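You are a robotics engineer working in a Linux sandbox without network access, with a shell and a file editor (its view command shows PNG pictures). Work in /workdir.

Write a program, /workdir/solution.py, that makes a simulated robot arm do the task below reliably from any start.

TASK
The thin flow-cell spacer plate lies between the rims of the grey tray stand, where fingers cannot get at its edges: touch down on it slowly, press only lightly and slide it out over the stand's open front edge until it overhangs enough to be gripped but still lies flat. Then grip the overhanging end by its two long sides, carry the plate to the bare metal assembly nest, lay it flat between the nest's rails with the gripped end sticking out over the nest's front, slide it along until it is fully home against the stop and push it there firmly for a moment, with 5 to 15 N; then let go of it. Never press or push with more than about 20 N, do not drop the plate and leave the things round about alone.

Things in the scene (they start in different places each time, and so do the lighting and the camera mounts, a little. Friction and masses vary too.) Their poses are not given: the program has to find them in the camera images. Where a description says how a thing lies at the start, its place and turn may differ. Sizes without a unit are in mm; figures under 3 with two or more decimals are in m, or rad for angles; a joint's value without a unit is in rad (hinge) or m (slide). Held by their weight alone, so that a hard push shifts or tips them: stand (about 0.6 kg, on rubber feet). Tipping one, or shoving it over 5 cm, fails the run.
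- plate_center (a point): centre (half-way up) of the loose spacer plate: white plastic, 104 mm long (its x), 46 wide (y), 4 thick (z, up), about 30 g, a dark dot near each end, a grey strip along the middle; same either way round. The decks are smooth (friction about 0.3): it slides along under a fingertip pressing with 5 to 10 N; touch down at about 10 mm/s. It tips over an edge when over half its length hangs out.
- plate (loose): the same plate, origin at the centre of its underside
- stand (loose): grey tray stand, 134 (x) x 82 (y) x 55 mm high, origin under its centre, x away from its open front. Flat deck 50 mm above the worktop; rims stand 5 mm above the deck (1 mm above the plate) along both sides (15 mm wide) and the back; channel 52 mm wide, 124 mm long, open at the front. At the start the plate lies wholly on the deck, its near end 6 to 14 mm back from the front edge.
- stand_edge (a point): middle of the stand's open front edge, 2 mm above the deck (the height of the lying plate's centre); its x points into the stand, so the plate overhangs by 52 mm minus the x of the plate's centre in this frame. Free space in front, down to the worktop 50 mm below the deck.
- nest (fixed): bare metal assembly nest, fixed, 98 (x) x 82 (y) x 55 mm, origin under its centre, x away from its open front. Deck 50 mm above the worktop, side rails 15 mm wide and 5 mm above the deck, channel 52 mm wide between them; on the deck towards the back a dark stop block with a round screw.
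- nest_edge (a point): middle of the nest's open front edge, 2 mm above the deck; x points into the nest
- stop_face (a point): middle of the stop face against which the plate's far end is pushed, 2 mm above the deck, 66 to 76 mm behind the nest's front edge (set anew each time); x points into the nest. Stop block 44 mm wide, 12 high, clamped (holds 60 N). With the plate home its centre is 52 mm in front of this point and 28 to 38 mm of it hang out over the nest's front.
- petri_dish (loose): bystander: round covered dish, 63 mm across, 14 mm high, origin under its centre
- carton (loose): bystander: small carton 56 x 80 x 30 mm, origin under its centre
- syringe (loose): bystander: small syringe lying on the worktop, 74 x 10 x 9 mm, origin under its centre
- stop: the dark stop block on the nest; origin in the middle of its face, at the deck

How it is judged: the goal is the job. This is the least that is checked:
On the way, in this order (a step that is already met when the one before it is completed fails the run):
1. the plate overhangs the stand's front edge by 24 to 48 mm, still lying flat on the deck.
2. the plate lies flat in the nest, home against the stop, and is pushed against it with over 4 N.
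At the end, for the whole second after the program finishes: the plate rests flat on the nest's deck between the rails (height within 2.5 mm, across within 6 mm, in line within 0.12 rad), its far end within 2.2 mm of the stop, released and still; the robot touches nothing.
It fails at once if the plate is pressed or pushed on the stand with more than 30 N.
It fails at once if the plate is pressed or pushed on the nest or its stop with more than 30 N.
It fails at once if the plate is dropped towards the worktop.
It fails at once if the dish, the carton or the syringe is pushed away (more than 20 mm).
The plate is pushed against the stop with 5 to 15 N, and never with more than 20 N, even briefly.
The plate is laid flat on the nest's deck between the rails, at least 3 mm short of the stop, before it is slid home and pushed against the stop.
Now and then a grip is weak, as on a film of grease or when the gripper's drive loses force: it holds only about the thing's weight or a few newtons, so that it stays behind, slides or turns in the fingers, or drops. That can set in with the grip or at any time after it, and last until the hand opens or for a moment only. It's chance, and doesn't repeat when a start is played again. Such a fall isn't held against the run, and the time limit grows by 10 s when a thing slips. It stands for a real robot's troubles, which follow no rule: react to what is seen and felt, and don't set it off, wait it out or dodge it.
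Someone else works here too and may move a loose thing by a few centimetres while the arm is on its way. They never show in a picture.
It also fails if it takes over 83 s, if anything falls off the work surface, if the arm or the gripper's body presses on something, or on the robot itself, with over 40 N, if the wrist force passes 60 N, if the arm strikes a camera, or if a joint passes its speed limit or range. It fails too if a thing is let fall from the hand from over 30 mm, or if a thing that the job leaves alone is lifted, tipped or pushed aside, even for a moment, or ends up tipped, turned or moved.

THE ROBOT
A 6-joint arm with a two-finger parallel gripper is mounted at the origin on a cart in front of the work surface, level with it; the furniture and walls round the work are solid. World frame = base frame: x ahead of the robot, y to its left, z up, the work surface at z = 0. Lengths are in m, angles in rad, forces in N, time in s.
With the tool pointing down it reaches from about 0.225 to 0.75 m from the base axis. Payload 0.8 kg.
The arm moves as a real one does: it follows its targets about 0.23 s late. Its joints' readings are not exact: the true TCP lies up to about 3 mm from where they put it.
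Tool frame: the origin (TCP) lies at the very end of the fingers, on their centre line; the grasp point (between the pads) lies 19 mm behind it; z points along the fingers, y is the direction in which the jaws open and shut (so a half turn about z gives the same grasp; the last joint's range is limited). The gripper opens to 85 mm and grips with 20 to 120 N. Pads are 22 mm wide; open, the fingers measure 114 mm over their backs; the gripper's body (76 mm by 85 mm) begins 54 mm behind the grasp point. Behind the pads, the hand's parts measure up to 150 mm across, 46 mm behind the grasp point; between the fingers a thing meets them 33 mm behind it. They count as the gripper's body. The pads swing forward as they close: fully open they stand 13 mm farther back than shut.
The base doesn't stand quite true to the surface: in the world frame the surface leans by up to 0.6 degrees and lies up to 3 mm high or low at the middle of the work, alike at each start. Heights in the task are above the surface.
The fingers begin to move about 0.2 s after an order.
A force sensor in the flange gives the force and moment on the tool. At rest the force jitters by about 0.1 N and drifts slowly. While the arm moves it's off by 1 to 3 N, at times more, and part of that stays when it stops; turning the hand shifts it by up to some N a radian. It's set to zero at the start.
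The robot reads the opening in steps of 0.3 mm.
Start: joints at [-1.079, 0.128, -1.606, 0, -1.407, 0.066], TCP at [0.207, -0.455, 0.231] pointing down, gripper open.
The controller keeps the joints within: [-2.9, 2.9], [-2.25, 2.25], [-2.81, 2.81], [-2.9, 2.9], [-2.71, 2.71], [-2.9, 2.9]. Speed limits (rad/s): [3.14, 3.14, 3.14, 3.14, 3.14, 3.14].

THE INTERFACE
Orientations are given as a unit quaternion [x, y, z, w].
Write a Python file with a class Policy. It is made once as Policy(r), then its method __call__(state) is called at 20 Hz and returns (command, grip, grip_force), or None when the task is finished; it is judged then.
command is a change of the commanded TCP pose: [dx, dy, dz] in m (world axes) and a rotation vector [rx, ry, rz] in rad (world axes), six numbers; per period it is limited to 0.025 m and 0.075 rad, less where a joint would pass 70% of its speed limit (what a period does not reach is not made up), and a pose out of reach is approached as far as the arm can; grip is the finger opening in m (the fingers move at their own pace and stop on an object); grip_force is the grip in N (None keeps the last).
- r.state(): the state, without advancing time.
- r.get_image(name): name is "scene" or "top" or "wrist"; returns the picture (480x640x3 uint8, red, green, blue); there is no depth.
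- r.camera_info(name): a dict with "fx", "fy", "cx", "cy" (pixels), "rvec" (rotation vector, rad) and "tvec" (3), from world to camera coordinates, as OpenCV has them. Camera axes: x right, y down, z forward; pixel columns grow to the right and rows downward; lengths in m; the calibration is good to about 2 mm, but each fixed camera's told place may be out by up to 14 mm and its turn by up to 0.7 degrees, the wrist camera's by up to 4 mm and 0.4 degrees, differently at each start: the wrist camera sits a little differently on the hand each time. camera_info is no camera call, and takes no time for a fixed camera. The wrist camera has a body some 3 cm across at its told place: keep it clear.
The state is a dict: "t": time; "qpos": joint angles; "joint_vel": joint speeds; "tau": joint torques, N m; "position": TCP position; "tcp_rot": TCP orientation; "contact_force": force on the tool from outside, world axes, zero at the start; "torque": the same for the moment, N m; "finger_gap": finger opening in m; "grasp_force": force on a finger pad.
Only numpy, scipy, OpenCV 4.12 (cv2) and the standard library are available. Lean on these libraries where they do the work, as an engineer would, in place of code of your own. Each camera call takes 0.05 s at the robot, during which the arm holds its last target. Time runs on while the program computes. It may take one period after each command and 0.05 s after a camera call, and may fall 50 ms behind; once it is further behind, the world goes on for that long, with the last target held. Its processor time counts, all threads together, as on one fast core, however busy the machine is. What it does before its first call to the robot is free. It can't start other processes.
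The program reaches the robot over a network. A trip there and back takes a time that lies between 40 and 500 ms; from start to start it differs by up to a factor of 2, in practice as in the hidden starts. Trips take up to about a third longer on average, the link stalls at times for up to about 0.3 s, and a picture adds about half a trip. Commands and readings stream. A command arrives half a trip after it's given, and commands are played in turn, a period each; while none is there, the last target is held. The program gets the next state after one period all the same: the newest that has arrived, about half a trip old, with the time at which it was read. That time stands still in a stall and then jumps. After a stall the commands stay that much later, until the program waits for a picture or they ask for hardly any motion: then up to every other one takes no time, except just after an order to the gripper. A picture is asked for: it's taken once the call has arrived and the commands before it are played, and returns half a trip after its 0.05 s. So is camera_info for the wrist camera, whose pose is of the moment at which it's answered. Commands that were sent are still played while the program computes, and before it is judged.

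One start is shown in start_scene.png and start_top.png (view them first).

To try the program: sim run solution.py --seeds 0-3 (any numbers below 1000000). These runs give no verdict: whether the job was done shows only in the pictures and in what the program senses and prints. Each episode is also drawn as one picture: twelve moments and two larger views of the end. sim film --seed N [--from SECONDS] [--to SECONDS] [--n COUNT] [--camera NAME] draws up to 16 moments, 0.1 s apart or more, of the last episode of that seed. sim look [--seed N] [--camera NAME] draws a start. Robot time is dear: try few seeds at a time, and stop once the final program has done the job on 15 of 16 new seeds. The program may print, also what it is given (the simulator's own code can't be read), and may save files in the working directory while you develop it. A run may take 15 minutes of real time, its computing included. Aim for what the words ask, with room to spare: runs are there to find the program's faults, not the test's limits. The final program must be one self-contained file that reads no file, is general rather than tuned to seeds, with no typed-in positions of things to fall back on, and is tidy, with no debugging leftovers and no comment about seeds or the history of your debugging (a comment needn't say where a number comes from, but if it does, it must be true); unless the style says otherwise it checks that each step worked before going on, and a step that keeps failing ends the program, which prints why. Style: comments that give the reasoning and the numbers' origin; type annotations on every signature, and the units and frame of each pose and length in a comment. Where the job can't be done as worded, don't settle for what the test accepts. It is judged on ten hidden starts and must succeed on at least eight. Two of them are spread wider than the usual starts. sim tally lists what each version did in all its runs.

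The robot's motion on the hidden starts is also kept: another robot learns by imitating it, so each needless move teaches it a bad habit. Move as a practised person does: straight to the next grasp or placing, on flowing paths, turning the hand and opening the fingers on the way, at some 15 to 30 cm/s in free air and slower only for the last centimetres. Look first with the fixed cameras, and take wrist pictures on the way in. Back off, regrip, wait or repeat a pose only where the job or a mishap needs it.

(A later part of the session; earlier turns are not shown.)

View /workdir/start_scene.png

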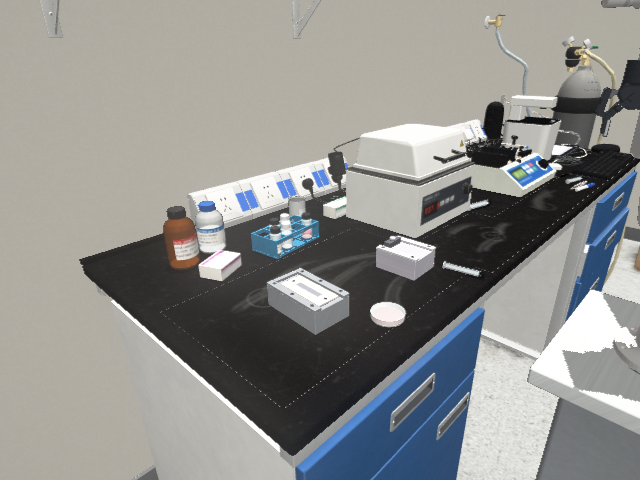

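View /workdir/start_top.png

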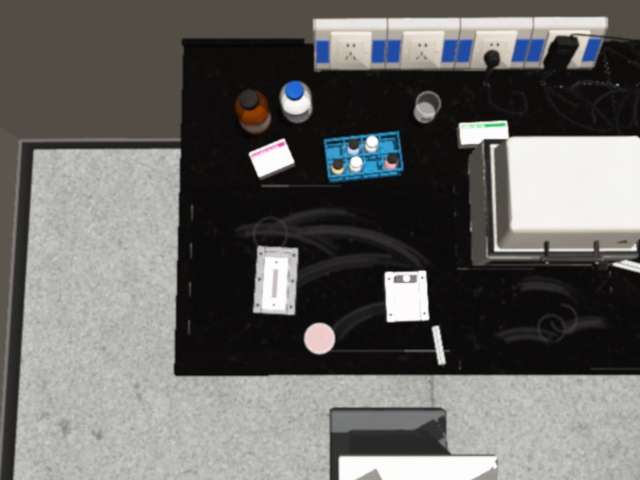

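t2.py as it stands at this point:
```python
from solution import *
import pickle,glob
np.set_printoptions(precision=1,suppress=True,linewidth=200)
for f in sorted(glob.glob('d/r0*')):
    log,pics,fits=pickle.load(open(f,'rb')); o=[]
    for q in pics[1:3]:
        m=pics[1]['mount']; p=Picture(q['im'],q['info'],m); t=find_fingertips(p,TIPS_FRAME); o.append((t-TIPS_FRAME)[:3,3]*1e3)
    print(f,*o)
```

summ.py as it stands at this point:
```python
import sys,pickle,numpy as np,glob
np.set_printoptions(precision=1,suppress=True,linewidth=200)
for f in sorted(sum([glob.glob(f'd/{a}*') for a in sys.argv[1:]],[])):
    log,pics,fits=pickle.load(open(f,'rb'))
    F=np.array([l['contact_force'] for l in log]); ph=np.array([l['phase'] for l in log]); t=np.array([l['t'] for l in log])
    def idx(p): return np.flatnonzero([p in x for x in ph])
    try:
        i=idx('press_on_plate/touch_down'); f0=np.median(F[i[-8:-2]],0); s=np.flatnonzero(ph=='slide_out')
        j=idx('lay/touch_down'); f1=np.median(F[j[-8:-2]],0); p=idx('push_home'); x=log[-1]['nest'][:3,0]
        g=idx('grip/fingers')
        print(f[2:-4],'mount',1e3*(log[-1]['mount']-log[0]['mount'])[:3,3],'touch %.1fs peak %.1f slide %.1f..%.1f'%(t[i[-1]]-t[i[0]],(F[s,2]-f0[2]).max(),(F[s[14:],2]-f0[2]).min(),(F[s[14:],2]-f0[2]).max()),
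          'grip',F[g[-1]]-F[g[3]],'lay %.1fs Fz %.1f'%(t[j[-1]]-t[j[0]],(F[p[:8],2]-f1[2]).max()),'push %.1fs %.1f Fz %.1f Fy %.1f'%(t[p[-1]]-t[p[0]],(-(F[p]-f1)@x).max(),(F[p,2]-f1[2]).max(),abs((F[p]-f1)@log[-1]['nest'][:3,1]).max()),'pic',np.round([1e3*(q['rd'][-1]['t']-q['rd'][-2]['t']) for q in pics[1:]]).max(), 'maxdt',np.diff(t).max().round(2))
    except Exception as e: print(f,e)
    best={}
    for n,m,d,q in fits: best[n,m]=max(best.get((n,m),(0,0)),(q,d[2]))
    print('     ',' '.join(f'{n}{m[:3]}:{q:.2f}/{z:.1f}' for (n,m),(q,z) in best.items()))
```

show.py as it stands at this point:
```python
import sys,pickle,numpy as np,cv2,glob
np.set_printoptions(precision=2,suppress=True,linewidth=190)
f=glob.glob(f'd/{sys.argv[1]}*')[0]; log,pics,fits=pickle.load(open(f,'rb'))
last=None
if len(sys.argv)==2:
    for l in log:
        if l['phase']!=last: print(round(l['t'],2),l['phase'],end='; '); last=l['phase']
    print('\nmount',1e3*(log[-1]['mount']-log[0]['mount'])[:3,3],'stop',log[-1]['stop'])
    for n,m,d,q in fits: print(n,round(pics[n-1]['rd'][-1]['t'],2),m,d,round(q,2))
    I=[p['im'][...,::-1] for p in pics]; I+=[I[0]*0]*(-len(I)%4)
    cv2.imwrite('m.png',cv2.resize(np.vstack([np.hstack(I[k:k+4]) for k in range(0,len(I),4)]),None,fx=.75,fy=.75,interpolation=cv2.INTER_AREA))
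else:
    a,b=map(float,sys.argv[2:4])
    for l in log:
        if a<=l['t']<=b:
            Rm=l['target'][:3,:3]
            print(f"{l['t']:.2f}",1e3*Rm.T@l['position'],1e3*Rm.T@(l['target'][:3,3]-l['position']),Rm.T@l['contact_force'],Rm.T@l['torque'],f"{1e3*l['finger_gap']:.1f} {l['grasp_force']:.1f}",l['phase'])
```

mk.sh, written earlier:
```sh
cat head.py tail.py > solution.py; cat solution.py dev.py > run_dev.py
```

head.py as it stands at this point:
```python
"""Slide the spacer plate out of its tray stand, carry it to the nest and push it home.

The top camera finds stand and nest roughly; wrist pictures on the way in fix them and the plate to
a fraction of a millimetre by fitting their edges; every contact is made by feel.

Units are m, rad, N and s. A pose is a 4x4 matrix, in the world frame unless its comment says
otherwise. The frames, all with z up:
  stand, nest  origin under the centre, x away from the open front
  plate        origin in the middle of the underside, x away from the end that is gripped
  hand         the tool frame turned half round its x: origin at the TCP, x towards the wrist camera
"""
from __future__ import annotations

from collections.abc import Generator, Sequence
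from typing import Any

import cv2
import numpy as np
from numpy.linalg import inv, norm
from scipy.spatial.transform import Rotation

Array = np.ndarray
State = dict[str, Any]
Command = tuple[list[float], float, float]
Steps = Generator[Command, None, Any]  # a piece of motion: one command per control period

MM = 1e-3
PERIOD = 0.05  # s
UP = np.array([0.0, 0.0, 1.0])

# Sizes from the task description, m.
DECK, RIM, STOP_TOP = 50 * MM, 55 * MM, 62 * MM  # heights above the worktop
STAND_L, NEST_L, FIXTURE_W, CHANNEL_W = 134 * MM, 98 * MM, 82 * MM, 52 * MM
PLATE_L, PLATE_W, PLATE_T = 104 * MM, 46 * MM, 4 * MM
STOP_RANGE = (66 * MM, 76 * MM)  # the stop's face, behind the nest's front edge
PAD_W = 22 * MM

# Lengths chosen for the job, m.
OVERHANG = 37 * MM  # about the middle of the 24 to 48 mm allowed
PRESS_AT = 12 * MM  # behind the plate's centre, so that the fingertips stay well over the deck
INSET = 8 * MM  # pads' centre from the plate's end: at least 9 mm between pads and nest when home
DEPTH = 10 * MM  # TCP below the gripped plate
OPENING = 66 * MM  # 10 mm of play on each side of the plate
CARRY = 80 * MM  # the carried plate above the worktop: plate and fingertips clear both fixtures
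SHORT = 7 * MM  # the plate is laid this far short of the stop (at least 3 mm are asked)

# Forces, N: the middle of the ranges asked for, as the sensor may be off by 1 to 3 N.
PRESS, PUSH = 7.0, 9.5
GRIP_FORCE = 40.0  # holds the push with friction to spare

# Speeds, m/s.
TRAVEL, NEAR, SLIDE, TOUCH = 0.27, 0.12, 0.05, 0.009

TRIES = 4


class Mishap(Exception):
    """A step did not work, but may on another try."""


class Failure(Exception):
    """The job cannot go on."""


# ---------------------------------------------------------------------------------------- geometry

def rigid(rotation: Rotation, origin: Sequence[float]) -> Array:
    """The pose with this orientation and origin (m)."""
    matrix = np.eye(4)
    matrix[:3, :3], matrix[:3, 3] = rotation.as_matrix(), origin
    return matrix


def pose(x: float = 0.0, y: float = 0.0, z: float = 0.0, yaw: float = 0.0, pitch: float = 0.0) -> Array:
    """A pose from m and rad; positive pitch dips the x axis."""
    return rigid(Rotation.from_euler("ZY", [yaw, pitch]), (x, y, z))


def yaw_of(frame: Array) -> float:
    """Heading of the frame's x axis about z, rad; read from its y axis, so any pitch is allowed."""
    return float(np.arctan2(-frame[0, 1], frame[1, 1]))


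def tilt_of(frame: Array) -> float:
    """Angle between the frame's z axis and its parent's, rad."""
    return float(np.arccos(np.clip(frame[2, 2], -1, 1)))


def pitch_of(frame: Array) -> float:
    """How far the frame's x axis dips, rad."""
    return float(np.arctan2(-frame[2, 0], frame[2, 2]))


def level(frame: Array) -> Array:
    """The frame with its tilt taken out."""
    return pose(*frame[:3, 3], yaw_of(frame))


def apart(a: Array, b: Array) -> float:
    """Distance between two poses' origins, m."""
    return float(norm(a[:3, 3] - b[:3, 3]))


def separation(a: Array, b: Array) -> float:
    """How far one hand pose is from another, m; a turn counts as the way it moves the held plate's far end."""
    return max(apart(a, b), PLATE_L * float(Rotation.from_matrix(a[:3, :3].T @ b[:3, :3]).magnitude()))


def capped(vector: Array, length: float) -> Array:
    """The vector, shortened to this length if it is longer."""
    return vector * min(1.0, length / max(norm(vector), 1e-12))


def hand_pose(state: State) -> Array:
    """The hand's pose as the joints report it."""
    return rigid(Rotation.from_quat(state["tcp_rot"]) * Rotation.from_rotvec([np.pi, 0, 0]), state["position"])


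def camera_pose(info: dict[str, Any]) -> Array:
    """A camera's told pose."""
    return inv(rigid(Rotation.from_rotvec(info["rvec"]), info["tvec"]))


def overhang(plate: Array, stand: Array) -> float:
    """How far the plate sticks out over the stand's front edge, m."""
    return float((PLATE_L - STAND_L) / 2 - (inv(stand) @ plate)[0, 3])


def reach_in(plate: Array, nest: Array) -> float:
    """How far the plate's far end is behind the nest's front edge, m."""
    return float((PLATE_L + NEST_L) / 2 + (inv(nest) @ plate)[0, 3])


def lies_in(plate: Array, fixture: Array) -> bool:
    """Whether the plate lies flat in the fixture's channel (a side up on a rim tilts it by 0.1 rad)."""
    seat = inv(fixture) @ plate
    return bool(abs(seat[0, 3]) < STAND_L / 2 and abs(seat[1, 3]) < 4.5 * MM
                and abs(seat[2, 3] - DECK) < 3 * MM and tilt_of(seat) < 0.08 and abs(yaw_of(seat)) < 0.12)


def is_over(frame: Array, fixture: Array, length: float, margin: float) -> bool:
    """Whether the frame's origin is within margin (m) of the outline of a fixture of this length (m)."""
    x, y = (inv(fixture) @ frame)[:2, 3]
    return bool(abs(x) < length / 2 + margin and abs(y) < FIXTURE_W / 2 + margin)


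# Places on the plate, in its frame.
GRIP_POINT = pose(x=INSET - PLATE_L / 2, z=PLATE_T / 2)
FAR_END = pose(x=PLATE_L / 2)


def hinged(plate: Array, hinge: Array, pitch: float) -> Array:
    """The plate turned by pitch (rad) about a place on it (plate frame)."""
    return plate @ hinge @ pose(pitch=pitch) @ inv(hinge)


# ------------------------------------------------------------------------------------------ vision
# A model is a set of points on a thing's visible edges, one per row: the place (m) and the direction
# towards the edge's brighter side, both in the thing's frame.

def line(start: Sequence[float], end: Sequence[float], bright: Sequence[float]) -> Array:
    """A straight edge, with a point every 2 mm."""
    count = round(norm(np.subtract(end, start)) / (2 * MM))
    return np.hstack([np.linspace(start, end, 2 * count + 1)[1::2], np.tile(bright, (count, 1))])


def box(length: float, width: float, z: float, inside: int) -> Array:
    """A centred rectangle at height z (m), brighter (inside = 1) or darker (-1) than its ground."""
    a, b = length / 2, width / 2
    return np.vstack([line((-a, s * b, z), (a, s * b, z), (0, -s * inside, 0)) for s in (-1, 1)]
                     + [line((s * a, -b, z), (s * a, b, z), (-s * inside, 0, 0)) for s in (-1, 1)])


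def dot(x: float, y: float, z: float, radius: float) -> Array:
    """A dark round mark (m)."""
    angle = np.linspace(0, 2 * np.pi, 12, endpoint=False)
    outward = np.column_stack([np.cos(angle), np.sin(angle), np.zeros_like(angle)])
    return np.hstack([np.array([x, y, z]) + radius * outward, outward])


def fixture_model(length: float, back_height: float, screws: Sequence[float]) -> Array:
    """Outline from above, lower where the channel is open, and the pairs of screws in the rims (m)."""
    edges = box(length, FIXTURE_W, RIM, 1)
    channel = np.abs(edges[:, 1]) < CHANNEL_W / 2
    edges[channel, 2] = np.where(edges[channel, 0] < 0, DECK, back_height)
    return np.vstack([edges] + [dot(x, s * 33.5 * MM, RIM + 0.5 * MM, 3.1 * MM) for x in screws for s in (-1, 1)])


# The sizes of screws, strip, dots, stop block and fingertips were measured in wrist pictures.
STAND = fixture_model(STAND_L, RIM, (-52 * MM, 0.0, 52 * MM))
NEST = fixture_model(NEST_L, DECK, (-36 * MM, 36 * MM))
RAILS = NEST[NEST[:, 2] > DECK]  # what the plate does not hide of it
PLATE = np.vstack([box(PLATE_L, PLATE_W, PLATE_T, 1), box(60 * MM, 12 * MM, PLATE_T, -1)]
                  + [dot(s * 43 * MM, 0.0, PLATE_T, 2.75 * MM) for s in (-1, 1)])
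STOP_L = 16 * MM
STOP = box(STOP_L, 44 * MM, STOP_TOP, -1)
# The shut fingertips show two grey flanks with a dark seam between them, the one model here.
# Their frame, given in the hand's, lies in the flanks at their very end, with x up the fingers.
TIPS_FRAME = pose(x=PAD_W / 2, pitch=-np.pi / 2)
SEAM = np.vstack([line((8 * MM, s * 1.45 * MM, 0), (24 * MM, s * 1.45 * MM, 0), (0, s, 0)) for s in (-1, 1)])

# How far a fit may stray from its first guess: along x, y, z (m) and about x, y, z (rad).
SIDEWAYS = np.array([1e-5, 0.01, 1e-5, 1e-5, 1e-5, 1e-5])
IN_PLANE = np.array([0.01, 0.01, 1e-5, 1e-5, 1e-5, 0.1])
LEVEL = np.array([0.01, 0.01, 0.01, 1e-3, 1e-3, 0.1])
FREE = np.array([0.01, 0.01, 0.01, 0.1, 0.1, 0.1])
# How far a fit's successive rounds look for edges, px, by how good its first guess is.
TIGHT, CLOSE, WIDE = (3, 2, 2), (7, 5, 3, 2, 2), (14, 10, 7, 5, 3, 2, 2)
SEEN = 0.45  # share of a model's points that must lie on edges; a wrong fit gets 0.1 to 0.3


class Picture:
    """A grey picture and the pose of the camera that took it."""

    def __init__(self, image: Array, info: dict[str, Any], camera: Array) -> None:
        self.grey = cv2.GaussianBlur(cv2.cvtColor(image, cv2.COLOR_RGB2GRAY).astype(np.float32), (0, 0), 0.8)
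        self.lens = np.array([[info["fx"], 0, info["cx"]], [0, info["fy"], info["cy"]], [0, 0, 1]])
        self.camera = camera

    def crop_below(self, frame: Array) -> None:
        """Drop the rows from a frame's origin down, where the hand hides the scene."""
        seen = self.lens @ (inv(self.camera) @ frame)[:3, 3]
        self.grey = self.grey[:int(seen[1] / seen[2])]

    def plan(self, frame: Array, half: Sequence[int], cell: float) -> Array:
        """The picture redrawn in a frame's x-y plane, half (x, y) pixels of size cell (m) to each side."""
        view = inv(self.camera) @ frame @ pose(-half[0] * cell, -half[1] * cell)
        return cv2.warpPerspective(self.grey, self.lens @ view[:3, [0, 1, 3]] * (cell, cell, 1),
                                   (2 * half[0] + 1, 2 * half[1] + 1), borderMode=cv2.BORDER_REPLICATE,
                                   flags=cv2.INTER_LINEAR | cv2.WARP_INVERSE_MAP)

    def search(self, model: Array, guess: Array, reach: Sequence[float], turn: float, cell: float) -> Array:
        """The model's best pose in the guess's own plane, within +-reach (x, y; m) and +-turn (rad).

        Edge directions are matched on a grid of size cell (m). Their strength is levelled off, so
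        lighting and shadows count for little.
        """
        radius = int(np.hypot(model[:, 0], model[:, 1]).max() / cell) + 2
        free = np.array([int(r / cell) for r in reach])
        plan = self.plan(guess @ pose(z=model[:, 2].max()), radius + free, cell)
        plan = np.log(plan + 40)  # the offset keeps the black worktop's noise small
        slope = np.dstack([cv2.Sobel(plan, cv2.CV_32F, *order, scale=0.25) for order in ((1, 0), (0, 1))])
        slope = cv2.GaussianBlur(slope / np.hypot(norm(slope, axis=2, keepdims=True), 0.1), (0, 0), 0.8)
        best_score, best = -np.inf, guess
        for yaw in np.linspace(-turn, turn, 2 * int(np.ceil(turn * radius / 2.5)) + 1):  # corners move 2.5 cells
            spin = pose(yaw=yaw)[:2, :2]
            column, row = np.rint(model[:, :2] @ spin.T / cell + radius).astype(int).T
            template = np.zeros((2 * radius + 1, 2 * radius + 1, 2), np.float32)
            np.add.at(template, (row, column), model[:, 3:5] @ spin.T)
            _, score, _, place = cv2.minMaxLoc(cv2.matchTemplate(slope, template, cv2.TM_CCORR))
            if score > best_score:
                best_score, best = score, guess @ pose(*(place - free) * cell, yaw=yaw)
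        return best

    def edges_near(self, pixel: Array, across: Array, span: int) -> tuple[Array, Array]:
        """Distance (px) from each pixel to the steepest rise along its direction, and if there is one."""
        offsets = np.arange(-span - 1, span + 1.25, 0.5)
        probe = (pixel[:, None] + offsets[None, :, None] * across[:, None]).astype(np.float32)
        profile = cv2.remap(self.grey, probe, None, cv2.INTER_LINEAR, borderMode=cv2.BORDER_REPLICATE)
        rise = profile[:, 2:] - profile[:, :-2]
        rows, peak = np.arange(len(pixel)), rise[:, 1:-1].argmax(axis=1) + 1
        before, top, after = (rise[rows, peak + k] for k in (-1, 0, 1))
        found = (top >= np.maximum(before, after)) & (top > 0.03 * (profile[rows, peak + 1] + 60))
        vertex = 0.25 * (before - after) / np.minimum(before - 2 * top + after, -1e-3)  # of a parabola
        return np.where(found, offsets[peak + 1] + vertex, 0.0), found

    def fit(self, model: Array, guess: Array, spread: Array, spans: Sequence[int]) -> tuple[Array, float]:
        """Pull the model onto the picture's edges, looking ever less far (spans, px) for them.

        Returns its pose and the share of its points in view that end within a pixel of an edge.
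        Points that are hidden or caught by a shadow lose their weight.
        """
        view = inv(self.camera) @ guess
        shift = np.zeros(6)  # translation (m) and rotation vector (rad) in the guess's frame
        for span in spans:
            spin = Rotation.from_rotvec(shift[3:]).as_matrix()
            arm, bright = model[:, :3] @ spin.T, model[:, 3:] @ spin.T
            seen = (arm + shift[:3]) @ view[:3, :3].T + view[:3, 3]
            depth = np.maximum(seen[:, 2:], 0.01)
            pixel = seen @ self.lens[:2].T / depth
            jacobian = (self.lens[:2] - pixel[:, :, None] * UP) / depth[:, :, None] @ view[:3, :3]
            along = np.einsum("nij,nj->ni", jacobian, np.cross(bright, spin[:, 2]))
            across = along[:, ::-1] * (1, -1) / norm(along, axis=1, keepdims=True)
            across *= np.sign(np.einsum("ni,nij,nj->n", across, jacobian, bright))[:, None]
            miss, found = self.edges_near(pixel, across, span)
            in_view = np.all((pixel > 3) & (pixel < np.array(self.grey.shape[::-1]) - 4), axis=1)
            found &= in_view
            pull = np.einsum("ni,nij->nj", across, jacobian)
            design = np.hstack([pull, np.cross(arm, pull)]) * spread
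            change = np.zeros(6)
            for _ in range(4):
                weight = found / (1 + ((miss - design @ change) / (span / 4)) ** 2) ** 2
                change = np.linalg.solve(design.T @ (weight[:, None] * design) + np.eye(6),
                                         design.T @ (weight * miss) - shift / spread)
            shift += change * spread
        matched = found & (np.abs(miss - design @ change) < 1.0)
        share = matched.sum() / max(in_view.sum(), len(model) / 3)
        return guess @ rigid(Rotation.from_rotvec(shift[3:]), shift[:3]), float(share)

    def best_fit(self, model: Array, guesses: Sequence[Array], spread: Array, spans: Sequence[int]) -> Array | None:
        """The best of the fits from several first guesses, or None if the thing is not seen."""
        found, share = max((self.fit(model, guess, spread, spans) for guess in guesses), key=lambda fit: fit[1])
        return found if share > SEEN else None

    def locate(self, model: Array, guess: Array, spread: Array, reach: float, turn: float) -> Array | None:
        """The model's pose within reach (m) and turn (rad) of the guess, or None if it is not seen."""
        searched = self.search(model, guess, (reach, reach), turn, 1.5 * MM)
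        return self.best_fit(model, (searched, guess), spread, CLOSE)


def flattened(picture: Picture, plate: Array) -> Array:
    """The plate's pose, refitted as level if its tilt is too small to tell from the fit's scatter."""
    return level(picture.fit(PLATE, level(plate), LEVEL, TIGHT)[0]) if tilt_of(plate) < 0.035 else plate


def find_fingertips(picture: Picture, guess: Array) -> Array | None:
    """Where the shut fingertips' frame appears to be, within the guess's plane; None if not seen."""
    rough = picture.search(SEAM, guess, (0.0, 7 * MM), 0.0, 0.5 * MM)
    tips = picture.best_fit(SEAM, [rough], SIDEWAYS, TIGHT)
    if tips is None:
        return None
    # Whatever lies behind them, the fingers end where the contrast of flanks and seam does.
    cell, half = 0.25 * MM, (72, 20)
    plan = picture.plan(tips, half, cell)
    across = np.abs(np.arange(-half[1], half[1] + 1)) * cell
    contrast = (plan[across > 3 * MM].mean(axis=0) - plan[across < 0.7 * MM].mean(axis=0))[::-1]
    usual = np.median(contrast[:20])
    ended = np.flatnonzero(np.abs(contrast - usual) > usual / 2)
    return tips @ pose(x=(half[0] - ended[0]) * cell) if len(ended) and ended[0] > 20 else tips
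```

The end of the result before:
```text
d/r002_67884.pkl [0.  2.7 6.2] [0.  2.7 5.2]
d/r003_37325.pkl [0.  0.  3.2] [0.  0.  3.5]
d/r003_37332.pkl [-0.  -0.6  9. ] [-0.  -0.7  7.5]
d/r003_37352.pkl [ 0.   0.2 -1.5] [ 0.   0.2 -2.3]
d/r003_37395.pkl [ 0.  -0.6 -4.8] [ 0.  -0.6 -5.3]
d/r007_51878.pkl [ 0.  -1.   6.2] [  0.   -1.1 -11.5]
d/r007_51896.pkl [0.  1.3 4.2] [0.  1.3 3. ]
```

```bash
cd /workdir; python3 - <<'E'
h=open('head.py').read()
a=h.index("    across = np.abs(np.arange(-half[1]"); b=h.index("    return tips @ pose(x=(half[0]")
h=h[:a]+'''    y = np.arange(-half[1], half[1] + 1) * cell
    seam = plan[np.abs(y) < 0.7 * MM].mean(axis=0)
    contrast = np.array([plan[side * y > 3 * MM].mean(axis=0) - seam for side in (-1, 1)])[:, ::-1]
    usual = np.median(contrast[:, :20], axis=1, keepdims=True)  # 13 to 18 mm up the fingers
    ended = np.flatnonzero((np.abs(contrast - usual) > usual / 2).any(axis=0))
'''+h[b:]
open('head.py','w').write(h)
E
sh mk.sh; python3 t2.py; sim run run_dev.py --seeds 8-15
```

```text
d/r002_67884.pkl [0.  2.7 6.2] [0.  2.7 6.5]
d/r003_37325.pkl [0.  0.  3.5] [0.  0.  3.5]
d/r003_37332.pkl [-0.  -0.6  9. ] [-0.  -0.7  8.2]
d/r003_37352.pkl [ 0.   0.2 -1.5] [ 0.   0.2 -1.8]
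d/r003_37395.pkl [ 0.  -0.6 -4.8] [ 0.  -0.6 -5.3]
d/r007_51878.pkl [ 0.  -1.   6.2] [ 0.  -1.1  5.7]
d/r007_51896.pkl [0.  1.3 4.7] [0.  1.3 3.7]
seed 8: ran (18.97 s, 0.41 s of it while the program computed)
  peaks (forces smoothed over 0.04 s; joint_speed as a share of its limit): {'wrist_N': 13.32, 'joint_speed': 0.27}
  printed:
    final True 0.06777464080739329 0.06773278913217343 0.06622009421235184
    The plate is home.
    d/r009_20779.pkl
seed 9: ran (18.14 s, 0.34 s of it while the program computed)
  peaks (forces smoothed over 0.04 s; joint_speed as a share of its limit): {'wrist_N': 12.14, 'joint_speed': 0.22}
  printed:
    final True 0.0741941651386582 0.07409386166236545 0.07063497307447816
    The plate is home.
    d/r009_20745.pkl
seed 10: ran (18.51 s, 0.4 s of it while the program computed)
  peaks (forces smoothed over 0.04 s; joint_speed as a share of its limit): {'wrist_N': 12.26, 'joint_speed': 0.35}
  printed:
    final True 0.0733871142088072 0.07322994252099571 0.07261316533208648
    The plate is home.
    d/r009_20732.pkl
seed 11: ran (18.56 s, 0.4 s of it while the program computed)
  peaks (forces smoothed over 0.04 s; joint_speed as a share of its limit): {'wrist_N': 11.97, 'joint_speed': 0.25}
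  printed:
    final True 0.068845476799574 0.06836516942230722 0.06790376504880766
    The plate is home.
    d/r009_20688.pkl
seed 12: ran (18.16 s, 0.34 s of it while the program computed)
  peaks (forces smoothed over 0.04 s; joint_speed as a share of its limit): {'wrist_N': 10.16, 'joint_speed': 0.22}
  printed:
    final True 0.0687412017785752 0.06856950720447672 0.06732413128353817
    The plate is home.
    d/r011_35898.pkl
seed 13: ran (24.68 s, 0.45 s of it while the program computed)
  peaks (forces smoothed over 0.04 s; joint_speed as a share of its limit): {'wrist_N': 11.17, 'joint_speed': 0.23}
  printed:
    Try 1: the plate slipped as it was lifted.
    Try 2: the plate slipped on its way to the nest.
    final True 0.0704297281941624 0.0702137873012029 0.06903031521125866
    The plate is home.
    d/r013_38475.pkl
seed 14: ran (18.06 s, 0.38 s of it while the program computed)
  peaks (forces smoothed over 0.04 s; joint_speed as a share of its limit): {'wrist_N': 11.66, 'joint_speed': 0.2}
  printed:
    final True 0.07324897492606067 0.07332436628477404 0.07228008904724412
    The plate is home.
    d/r013_39726.pkl
seed 15: ran (26.62 s, 0.49 s of it while the program computed)
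  peaks (forces smoothed over 0.04 s; joint_speed as a share of its limit): {'wrist_N': 13.82, 'joint_speed': 0.27}
  printed:
    Try 1: the plate slipped as it was lifted.
    Try 2: the plate slipped as it was lifted.
    Try 3: the plate slipped out of the fingers.
    final True 0.07556719127790343 0.07535490642605777 0.07385931660808429
    The plate is home.
    d/r013_40358.pkl
seed 8 drawn, picture: /workdir/pics/film_17_8.png
seed 9 drawn, picture: /workdir/pics/film_17_9.png
seed 10 drawn, picture: /workdir/pics/film_17_10.png
seed 11 drawn, picture: /workdir/pics/film_17_11.png
seed 12 drawn, picture: /workdir/pics/film_17_12.png
seed 13 drawn, picture: /workdir/pics/film_17_13.png
seed 14 drawn, picture: /workdir/pics/film_17_14.png
seed 15 drawn, picture: /workdir/pics/film_17_15.png
8 run
```

```bash
cd /workdir; python3 summ.py r009 r011 r013; cat > best.py <<'E'
import sys,pickle,numpy as np,glob
np.set_printoptions(precision=1,suppress=True,linewidth=200)
log,pics,fits=pickle.load(open(glob.glob(f'd/{sys.argv[1]}*')[0],'rb'))
best={}
for n,m,d,q in fits:
    if q>best.get((n,m),(-1,))[0]: best[n,m]=(q,d)
for (n,m),(q,d) in best.items(): print(n,round(pics[n-1]['rd'][-1]['t'],2),m,round(q,2),d,'hand',1e3*pics[n-1]['rd'][-1]['position'],'gap %.1f f %.1f'%(1e3*pics[n-1]['rd'][-1]['finger_gap'],pics[n-1]['rd'][-1]['grasp_force']))
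E
for r in r013_38475 r013_40358; do python3 show.py $r | head -1; python3 best.py $r; cp m.png m_$r.png; done
```

View /workdir/m_r013_38475.png

View /workdir/m_r013_40358.png

```text
r009_20688 mount [5.3 0.8 2.9] touch 0.8s peak 10.5 slide 4.8..6.5 grip [-1.5  0.3  2.9] lay 1.1s Fz 4.9 push 2.2s 10.3 Fz 6.8 Fy 0.8 pic 358.0 maxdt 0.46
      1sta:1.00/0.0 1nes:0.75/0.0 1sto:0.57/0.0 2sea:1.00/130.3 2sta:0.90/-1.1 2pla:0.92/49.6 3sta:0.88/-1.4 4sta:0.72/3.3 4pla:0.96/53.4 5pla:0.91/71.0 6pla:0.91/83.6 7pla:0.74/73.5 7nes:0.85/3.8 8nes:0.93/5.2 8pla:0.91/55.3
r009_20732 mount [ 3.1 -2.7  2.5] touch 0.9s peak 10.4 slide 5.0..6.6 grip [-1.  -0.1  2.9] lay 0.9s Fz 3.3 push 2.0s 10.6 Fz 6.5 Fy 0.5 pic 275.0 maxdt 0.5
      1sta:0.98/0.0 1nes:0.97/0.0 1sto:0.80/0.0 2sea:1.00/132.8 2sta:0.86/-0.3 2pla:0.61/50.7 3sta:0.89/-0.7 4sta:0.66/2.7 4pla:0.91/52.5 5pla:0.84/70.0 6pla:0.92/83.8 7pla:0.81/73.4 7nes:0.83/3.2 8nes:0.95/2.8 8pla:0.98/52.2
r009_20745 mount [ 1.5  1.4 -0.8] touch 1.2s peak 8.6 slide 4.3..5.8 grip [-0.9 -0.4  3.3] lay 1.0s Fz 4.8 push 2.7s 10.8 Fz 6.8 Fy 1.4 pic 167.0 maxdt 0.39
      1sta:1.00/0.0 1nes:0.75/0.0 1sto:0.73/0.0 2sea:1.00/136.6 2sta:0.86/1.5 2pla:0.84/53.2 3sta:0.84/2.4 4sta:0.70/2.6 4pla:0.98/52.3 5pla:0.87/64.9 6pla:0.86/84.4 7pla:0.70/73.3 7nes:0.84/1.2 8nes:0.93/2.4 8pla:0.89/51.8
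r009_20779 mount [ 3.4 -1.7  1.3] touch 1.0s peak 10.1 slide 4.6..7.2 grip [ 0.1 -1.   3.3] lay 1.0s Fz 3.2 push 2.2s 10.7 Fz 8.0 Fy 0.7 pic 350.0 maxdt 0.44
      1sta:1.00/0.0 1nes:0.58/0.0 1sto:0.92/0.0 2sea:1.00/131.8 2sta:0.85/2.5 2pla:0.70/52.8 3sta:0.85/0.9 4sta:0.72/3.8 4pla:1.00/54.0 5pla:0.89/70.1 6pla:0.85/84.1 7pla:0.70/73.5 7nes:0.88/4.4 8nes:0.93/5.0 8pla:0.78/55.2
r011_35898 mount [ 0.9 -0.6 -1.4] touch 1.3s peak 9.8 slide 4.7..6.4 grip [-0.8  0.6  3.6] lay 0.9s Fz 4.1 push 2.2s 9.6 Fz 4.1 Fy 2.7 pic 233.0 maxdt 0.41
      1sta:1.00/0.0 1nes:0.74/0.0 1sto:0.95/0.0 2sea:1.00/134.1 2sta:0.87/5.0 2pla:0.73/55.3 3sta:0.88/4.5 4sta:0.68/3.4 4pla:1.00/53.5 5pla:0.88/65.3 6pla:0.89/85.9 7pla:0.68/73.9 7nes:0.84/2.4 8nes:0.92/3.1 8pla:0.77/51.8
d/r013_38475.pkl index -1 is out of bounds for axis 0 with size 0
      1sta:0.99/0.0 1nes:0.71/0.0 1sto:0.92/0.0 2sea:1.00/139.8 2sta:0.86/3.1 2pla:0.70/53.6 3sta:0.87/3.2 4sta:0.69/3.5 4pla:1.00/53.3 5pla:0.87/67.3 6pla:0.88/77.9 7pla:0.99/53.6 7sta:0.65/3.8 8pla:0.86/72.9 9pla:0.89/84.9 10pla:0.77/69.8 10nes:0.89/2.5 11pla:0.80/69.7 12pla:0.99/52.1 12sta:0.00/3.8 13nes:0.93/1.5 13pla:0.94/50.3
r013_39726 mount [4.  0.6 0.6] touch 1.0s peak 8.5 slide 4.7..5.9 grip [-0.4 -0.2  3.2] lay 1.0s Fz 3.8 push 2.2s 10.7 Fz 5.7 Fy 2.3 pic 192.0 maxdt 0.41
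      1sta:0.99/0.0 1nes:0.89/0.0 1sto:0.88/0.0 2sea:1.00/135.2 2sta:0.87/2.0 2pla:0.49/53.1 3sta:0.82/2.1 4sta:0.71/4.2 4pla:0.85/54.3 5pla:0.89/70.3 6pla:0.89/85.0 7pla:0.80/74.7 7nes:0.86/2.6 8nes:0.91/1.7 8pla:0.94/51.9
r013_40358 mount [-0.5 -3.7 -4.9] touch 1.8s peak 11.2 slide 6.7..8.2 grip [-0.9 -0.8  1.6] lay 0.8s Fz 3.8 push 2.2s 11.7 Fz 8.0 Fy 0.9 pic 208.0 maxdt 0.41
      1sta:1.00/0.0 1nes:0.75/0.0 1sto:0.85/0.0 2sea:1.00/144.0 2sta:0.81/2.9 2pla:0.52/57.9 3sta:0.90/2.4 4sta:0.66/-1.4 4pla:0.89/48.7 5pla:0.89/61.8 6pla:0.87/69.2 7pla:1.00/49.3 7sta:0.65/-1.1 8pla:0.93/48.8 9pla:0.92/49.4 10pla:1.00/48.9 10sta:0.63/-1.7 11pla:0.87/61.0 12pla:0.86/80.1 13pla:0.64/69.6 13nes:0.83/-1.1 14nes:0.88/1.5 14pla:0.70/51.8
0.03 approach_stand/glide; 2.76 approach_stand/arrive; 3.46 slide_out/press_on_plate/arrive; 4.38 slide_out/press_on_plate/glide; 4.68 slide_out/press_on_plate/touch_down; 5.88 slide_out/press_on_plate; 5.93 slide_out; 7.48 slide_out/glide; 7.63 slide_out/arrive; 8.38 grip/arrive; 9.12 grip/fingers; 9.68 carry/arrive; 10.07 recover/halt; 10.28 recover/set_down/glide; 10.82 recover/set_down/arrive; 11.18 recover/fingers; 11.57 recover/inspect/arrive; 12.18 grip/arrive; 12.88 grip/fingers; 13.44 carry/arrive; 13.99 carry/glide; 14.9 carry/arrive; 15.71 recover/halt; 15.93 recover/set_down/glide; 16.43 recover/set_down/arrive; 16.82 recover/fingers; 17.23 recover/inspect/arrive; 17.82 grip/arrive; 18.63 grip/fingers; 19.23 push_home; 21.51 let_go/fingers; 22.18 let_go/arrive; 22.98 ; 
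1 0.18 stand 0.99 [579.3 148.6   0.   -6.9  -0.    0. ] hand [ 206.4 -455.1  230.7] gap 85.5 f 0.0
1 0.18 nest 0.71 [645.6 318.    0.  -16.5  -0.    0. ] hand [ 206.4 -455.1  230.7] gap 85.5 f 0.0
1 0.18 stop 0.92 [672.7 310.8   0.  -15.4  -0.    0. ] hand [ 206.4 -455.1  230.7] gap 85.5 f 0.0
2 3.62 seam 1.0 [563.4 137.5 139.8   6.8 -90.  -13.6] hand [563.1 143.9 133.9] gap 0.0 f 0.0
2 3.62 stand 0.86 [569.6 140.1   3.1  -6.3  -0.   -0. ] hand [563.1 143.9 133.9] gap 0.0 f 0.0
2 3.62 plate 0.7 [568.2 139.4  53.6  -7.1   0.8  -1.4] hand [563.1 143.9 133.9] gap 0.0 f 0.0
3 4.53 stand 0.87 [569.2 140.    3.2  -6.3  -0.    0. ] hand [579.9 138.1  73.2] gap 0.0 f 0.0
4 8.57 stand 0.69 [569.2 141.1   3.5  -6.3  -0.   -0. ] hand [476.3 149.8  76.7] gap 66.0 f 0.0
4 8.57 plate 1.0 [519.7 144.5  53.3  -7.4   0.2  -0.6] hand [476.3 149.8  76.7] gap 66.0 f 0.0
5 10.22 plate 0.87 [520.  144.3  67.3  -6.7   3.2   0.2] hand [476.5 150.   68. ] gap 44.4 f 40.7
6 10.42 plate 0.88 [520.9 144.6  77.9  -6.7   3.    0.2] hand [476.3 149.9  72.2] gap 44.4 f 40.7
7 12.34 plate 0.99 [518.1 146.7  53.4  -5.7   0.5  -0.2] hand [473.7 151.7  74.9] gap 66.0 f 0.0
7 12.34 stand 0.65 [569.9 141.2   3.8  -6.3  -0.   -0. ] hand [473.7 151.7  74.9] gap 66.0 f 0.0
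8 14.25 plate 0.86 [517.4 146.4  72.9  -5.5   0.1  -0.3] hand [474.9 151.   71. ] gap 44.4 f 40.7
9 15.06 plate 0.89 [556.6 223.1  84.9 -16.1  -0.4  -0.4] hand [523.6 254.5  76.6] gap 44.4 f 40.7
10 15.88 plate 0.77 [597.4 317.9  69.8 -16.8   5.6  -0.5] hand [556.5 331.3  66.2] gap 44.4 f 42.0
10 15.88 nest 0.89 [635.4 310.4   2.5 -13.7  -0.   -0. ] hand [556.5 331.3  66.2] gap 44.4 f 42.0
11 16.07 plate 0.8 [598.  319.4  69.7 -16.8   5.7  -0.5] hand [556.8 332.1  66.1] gap 44.4 f 42.0
12 17.98 plate 0.99 [598.1 319.2  52.1 -13.7   1.3  -0.2] hand [555.  329.4  73.9] gap 66.0 f 0.0
12 17.98 stand 0.0 [540.5 135.4   3.8 -13.1   0.    0. ] hand [555.  329.4  73.9] gap 66.0 f 0.0
13 23.29 nest 0.93 [635.5 309.9   1.5 -13.7  -0.    0. ] hand [563.2 327.7 111.7] gap 66.0 f 0.0
13 23.29 plate 0.94 [605.7 316.7  50.3 -13.6   2.4  -0.5] hand [563.2 327.7 111.7] gap 66.0 f 0.0
0.03 approach_stand/glide; 3.43 approach_stand/arrive; 4.08 slide_out/press_on_plate/arrive; 4.97 slide_out/press_on_plate/glide; 5.26 slide_out/press_on_plate/touch_down; 7.15 slide_out/press_on_plate; 7.21 slide_out; 8.8 slide_out/glide; 8.95 slide_out/arrive; 9.65 grip/arrive; 10.32 grip/fingers; 10.88 carry/arrive; 11.38 recover/halt; 11.63 recover/set_down/glide; 12.2 recover/set_down/arrive; 12.55 recover/fingers; 12.91 recover/inspect/arrive; 13.46 grip/arrive; 14.08 grip/fingers; 14.63 carry/arrive; 14.98 recover/halt; 15.33 recover/glide; 15.47 recover/fingers; 16.18 recover/inspect/arrive; 16.57 grip/arrive; 17.21 grip/fingers; 17.76 carry/arrive; 18.11 carry/glide; 19.5 carry/arrive; 20.28 lay/arrive; 20.88 lay/glide; 21.03 lay/touch_down; 21.84 lay; 21.88 push_home; 24.13 let_go/fingers; 24.53 let_go/arrive; 25.08 ; 
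1 0.15 stand 1.0 [526.6 365.9   0.  -12.9  -0.    0. ] hand [ 206.4 -455.   230.6] gap 85.5 f 0.0
1 0.15 nest 0.75 [519.2  12.    0.   -4.3  -0.   -0. ] hand [ 206.4 -455.   230.6] gap 85.5 f 0.0
1 0.15 stop 0.85 [552.   10.    0.   -4.4  -0.   -0. ] hand [ 206.4 -455.   230.6] gap 85.5 f 0.0
2 4.21 seam 1.0 [505.3 358.8 144.   53.5 -89.9 -66.3] hand [504.3 360.5 137.7] gap 0.0 f 0.0
2 4.21 stand 0.81 [528.6 359.6   2.9 -12.5   0.   -0. ] hand [504.3 360.5 137.7] gap 0.0 f 0.0
2 4.21 plate 0.52 [528.6 360.8  57.9 -12.4  -2.4  -0.8] hand [504.3 360.5 137.7] gap 0.0 f 0.0
3 5.1 stand 0.9 [530.1 358.7   2.4 -12.5   0.    0. ] hand [539.6 358.1  77. ] gap 0.0 f 0.0
4 9.78 stand 0.66 [528.2 360.5  -1.4 -12.4   0.    0. ] hand [439.1 380.1  74.3] gap 66.0 f 0.0
4 9.78 plate 0.89 [479.5 371.8  48.7 -12.5   0.    0. ] hand [439.1 380.1  74.3] gap 66.0 f 0.0
5 11.58 plate 0.89 [479.2 371.1  61.8 -12.5   7.7  -0.1] hand [437.  381.1  65.3] gap 44.4 f 40.7
6 11.76 plate 0.87 [479.6 371.5  69.2 -12.6   8.   -0. ] hand [436.8 380.9  67.7] gap 44.4 f 40.7
7 13.58 plate 1.0 [478.1 371.3  49.3 -12.7   0.6  -0.1] hand [434.3 381.3  69.6] gap 66.0 f 0.0
7 13.58 stand 0.65 [528.4 360.5  -1.1 -12.5   0.    0. ] hand [434.3 381.3  69.6] gap 66.0 f 0.0
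8 15.11 plate 0.93 [477.5 370.1  48.8 -12.9  -0.    0. ] hand [435.3 380.7  60. ] gap 40.5 f 0.0
9 15.28 plate 0.92 [477.4 370.4  49.4 -13.1   0.1  -1.3] hand [435.6 381.   66.6] gap 13.9 f 0.0
10 16.71 plate 1.0 [477.3 370.4  48.7 -13.1   0.4  -0.1] hand [435.6 380.5  73.1] gap 66.0 f 0.0
10 16.71 stand 0.63 [528.3 360.4  -1.7 -12.5   0.    0. ] hand [435.6 380.5  73.1] gap 66.0 f 0.0
11 18.24 plate 0.87 [476.4 369.5  61.  -13.    0.8  -0.3] hand [434.4 380.1  59.8] gap 44.4 f 40.8
12 19.62 plate 0.86 [486.3 121.3  80.1  -4.2   0.3  -0.2] hand [443.  106.   71.5] gap 44.4 f 40.8
13 20.41 plate 0.64 [487.5  10.9  69.6  -4.2   0.6  -0.3] hand [443.7  13.1  61. ] gap 44.4 f 40.8
13 20.41 nest 0.83 [519.6   5.1  -1.1  -3.9   0.   -0. ] hand [443.7  13.1  61. ] gap 44.4 f 40.8
14 25.23 nest 0.88 [519.5   5.7   1.5  -3.9  -0.   -0. ] hand [451.    9.2 100.7] gap 66.0 f 0.0
14 25.23 plate 0.7 [494.1   6.7  51.8  -3.9   0.   -0. ] hand [451.    9.2 100.7] gap 66.0 f 0.0
numpy/_core/fromnumeric.py:3860: RuntimeWarning: Mean of empty slice.
  return _methods._mean(a, axis=axis, dtype=dtype,
numpy/_core/_methods.py:136: RuntimeWarning: invalid value encountered in divide
  ret = um.true_divide(
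```

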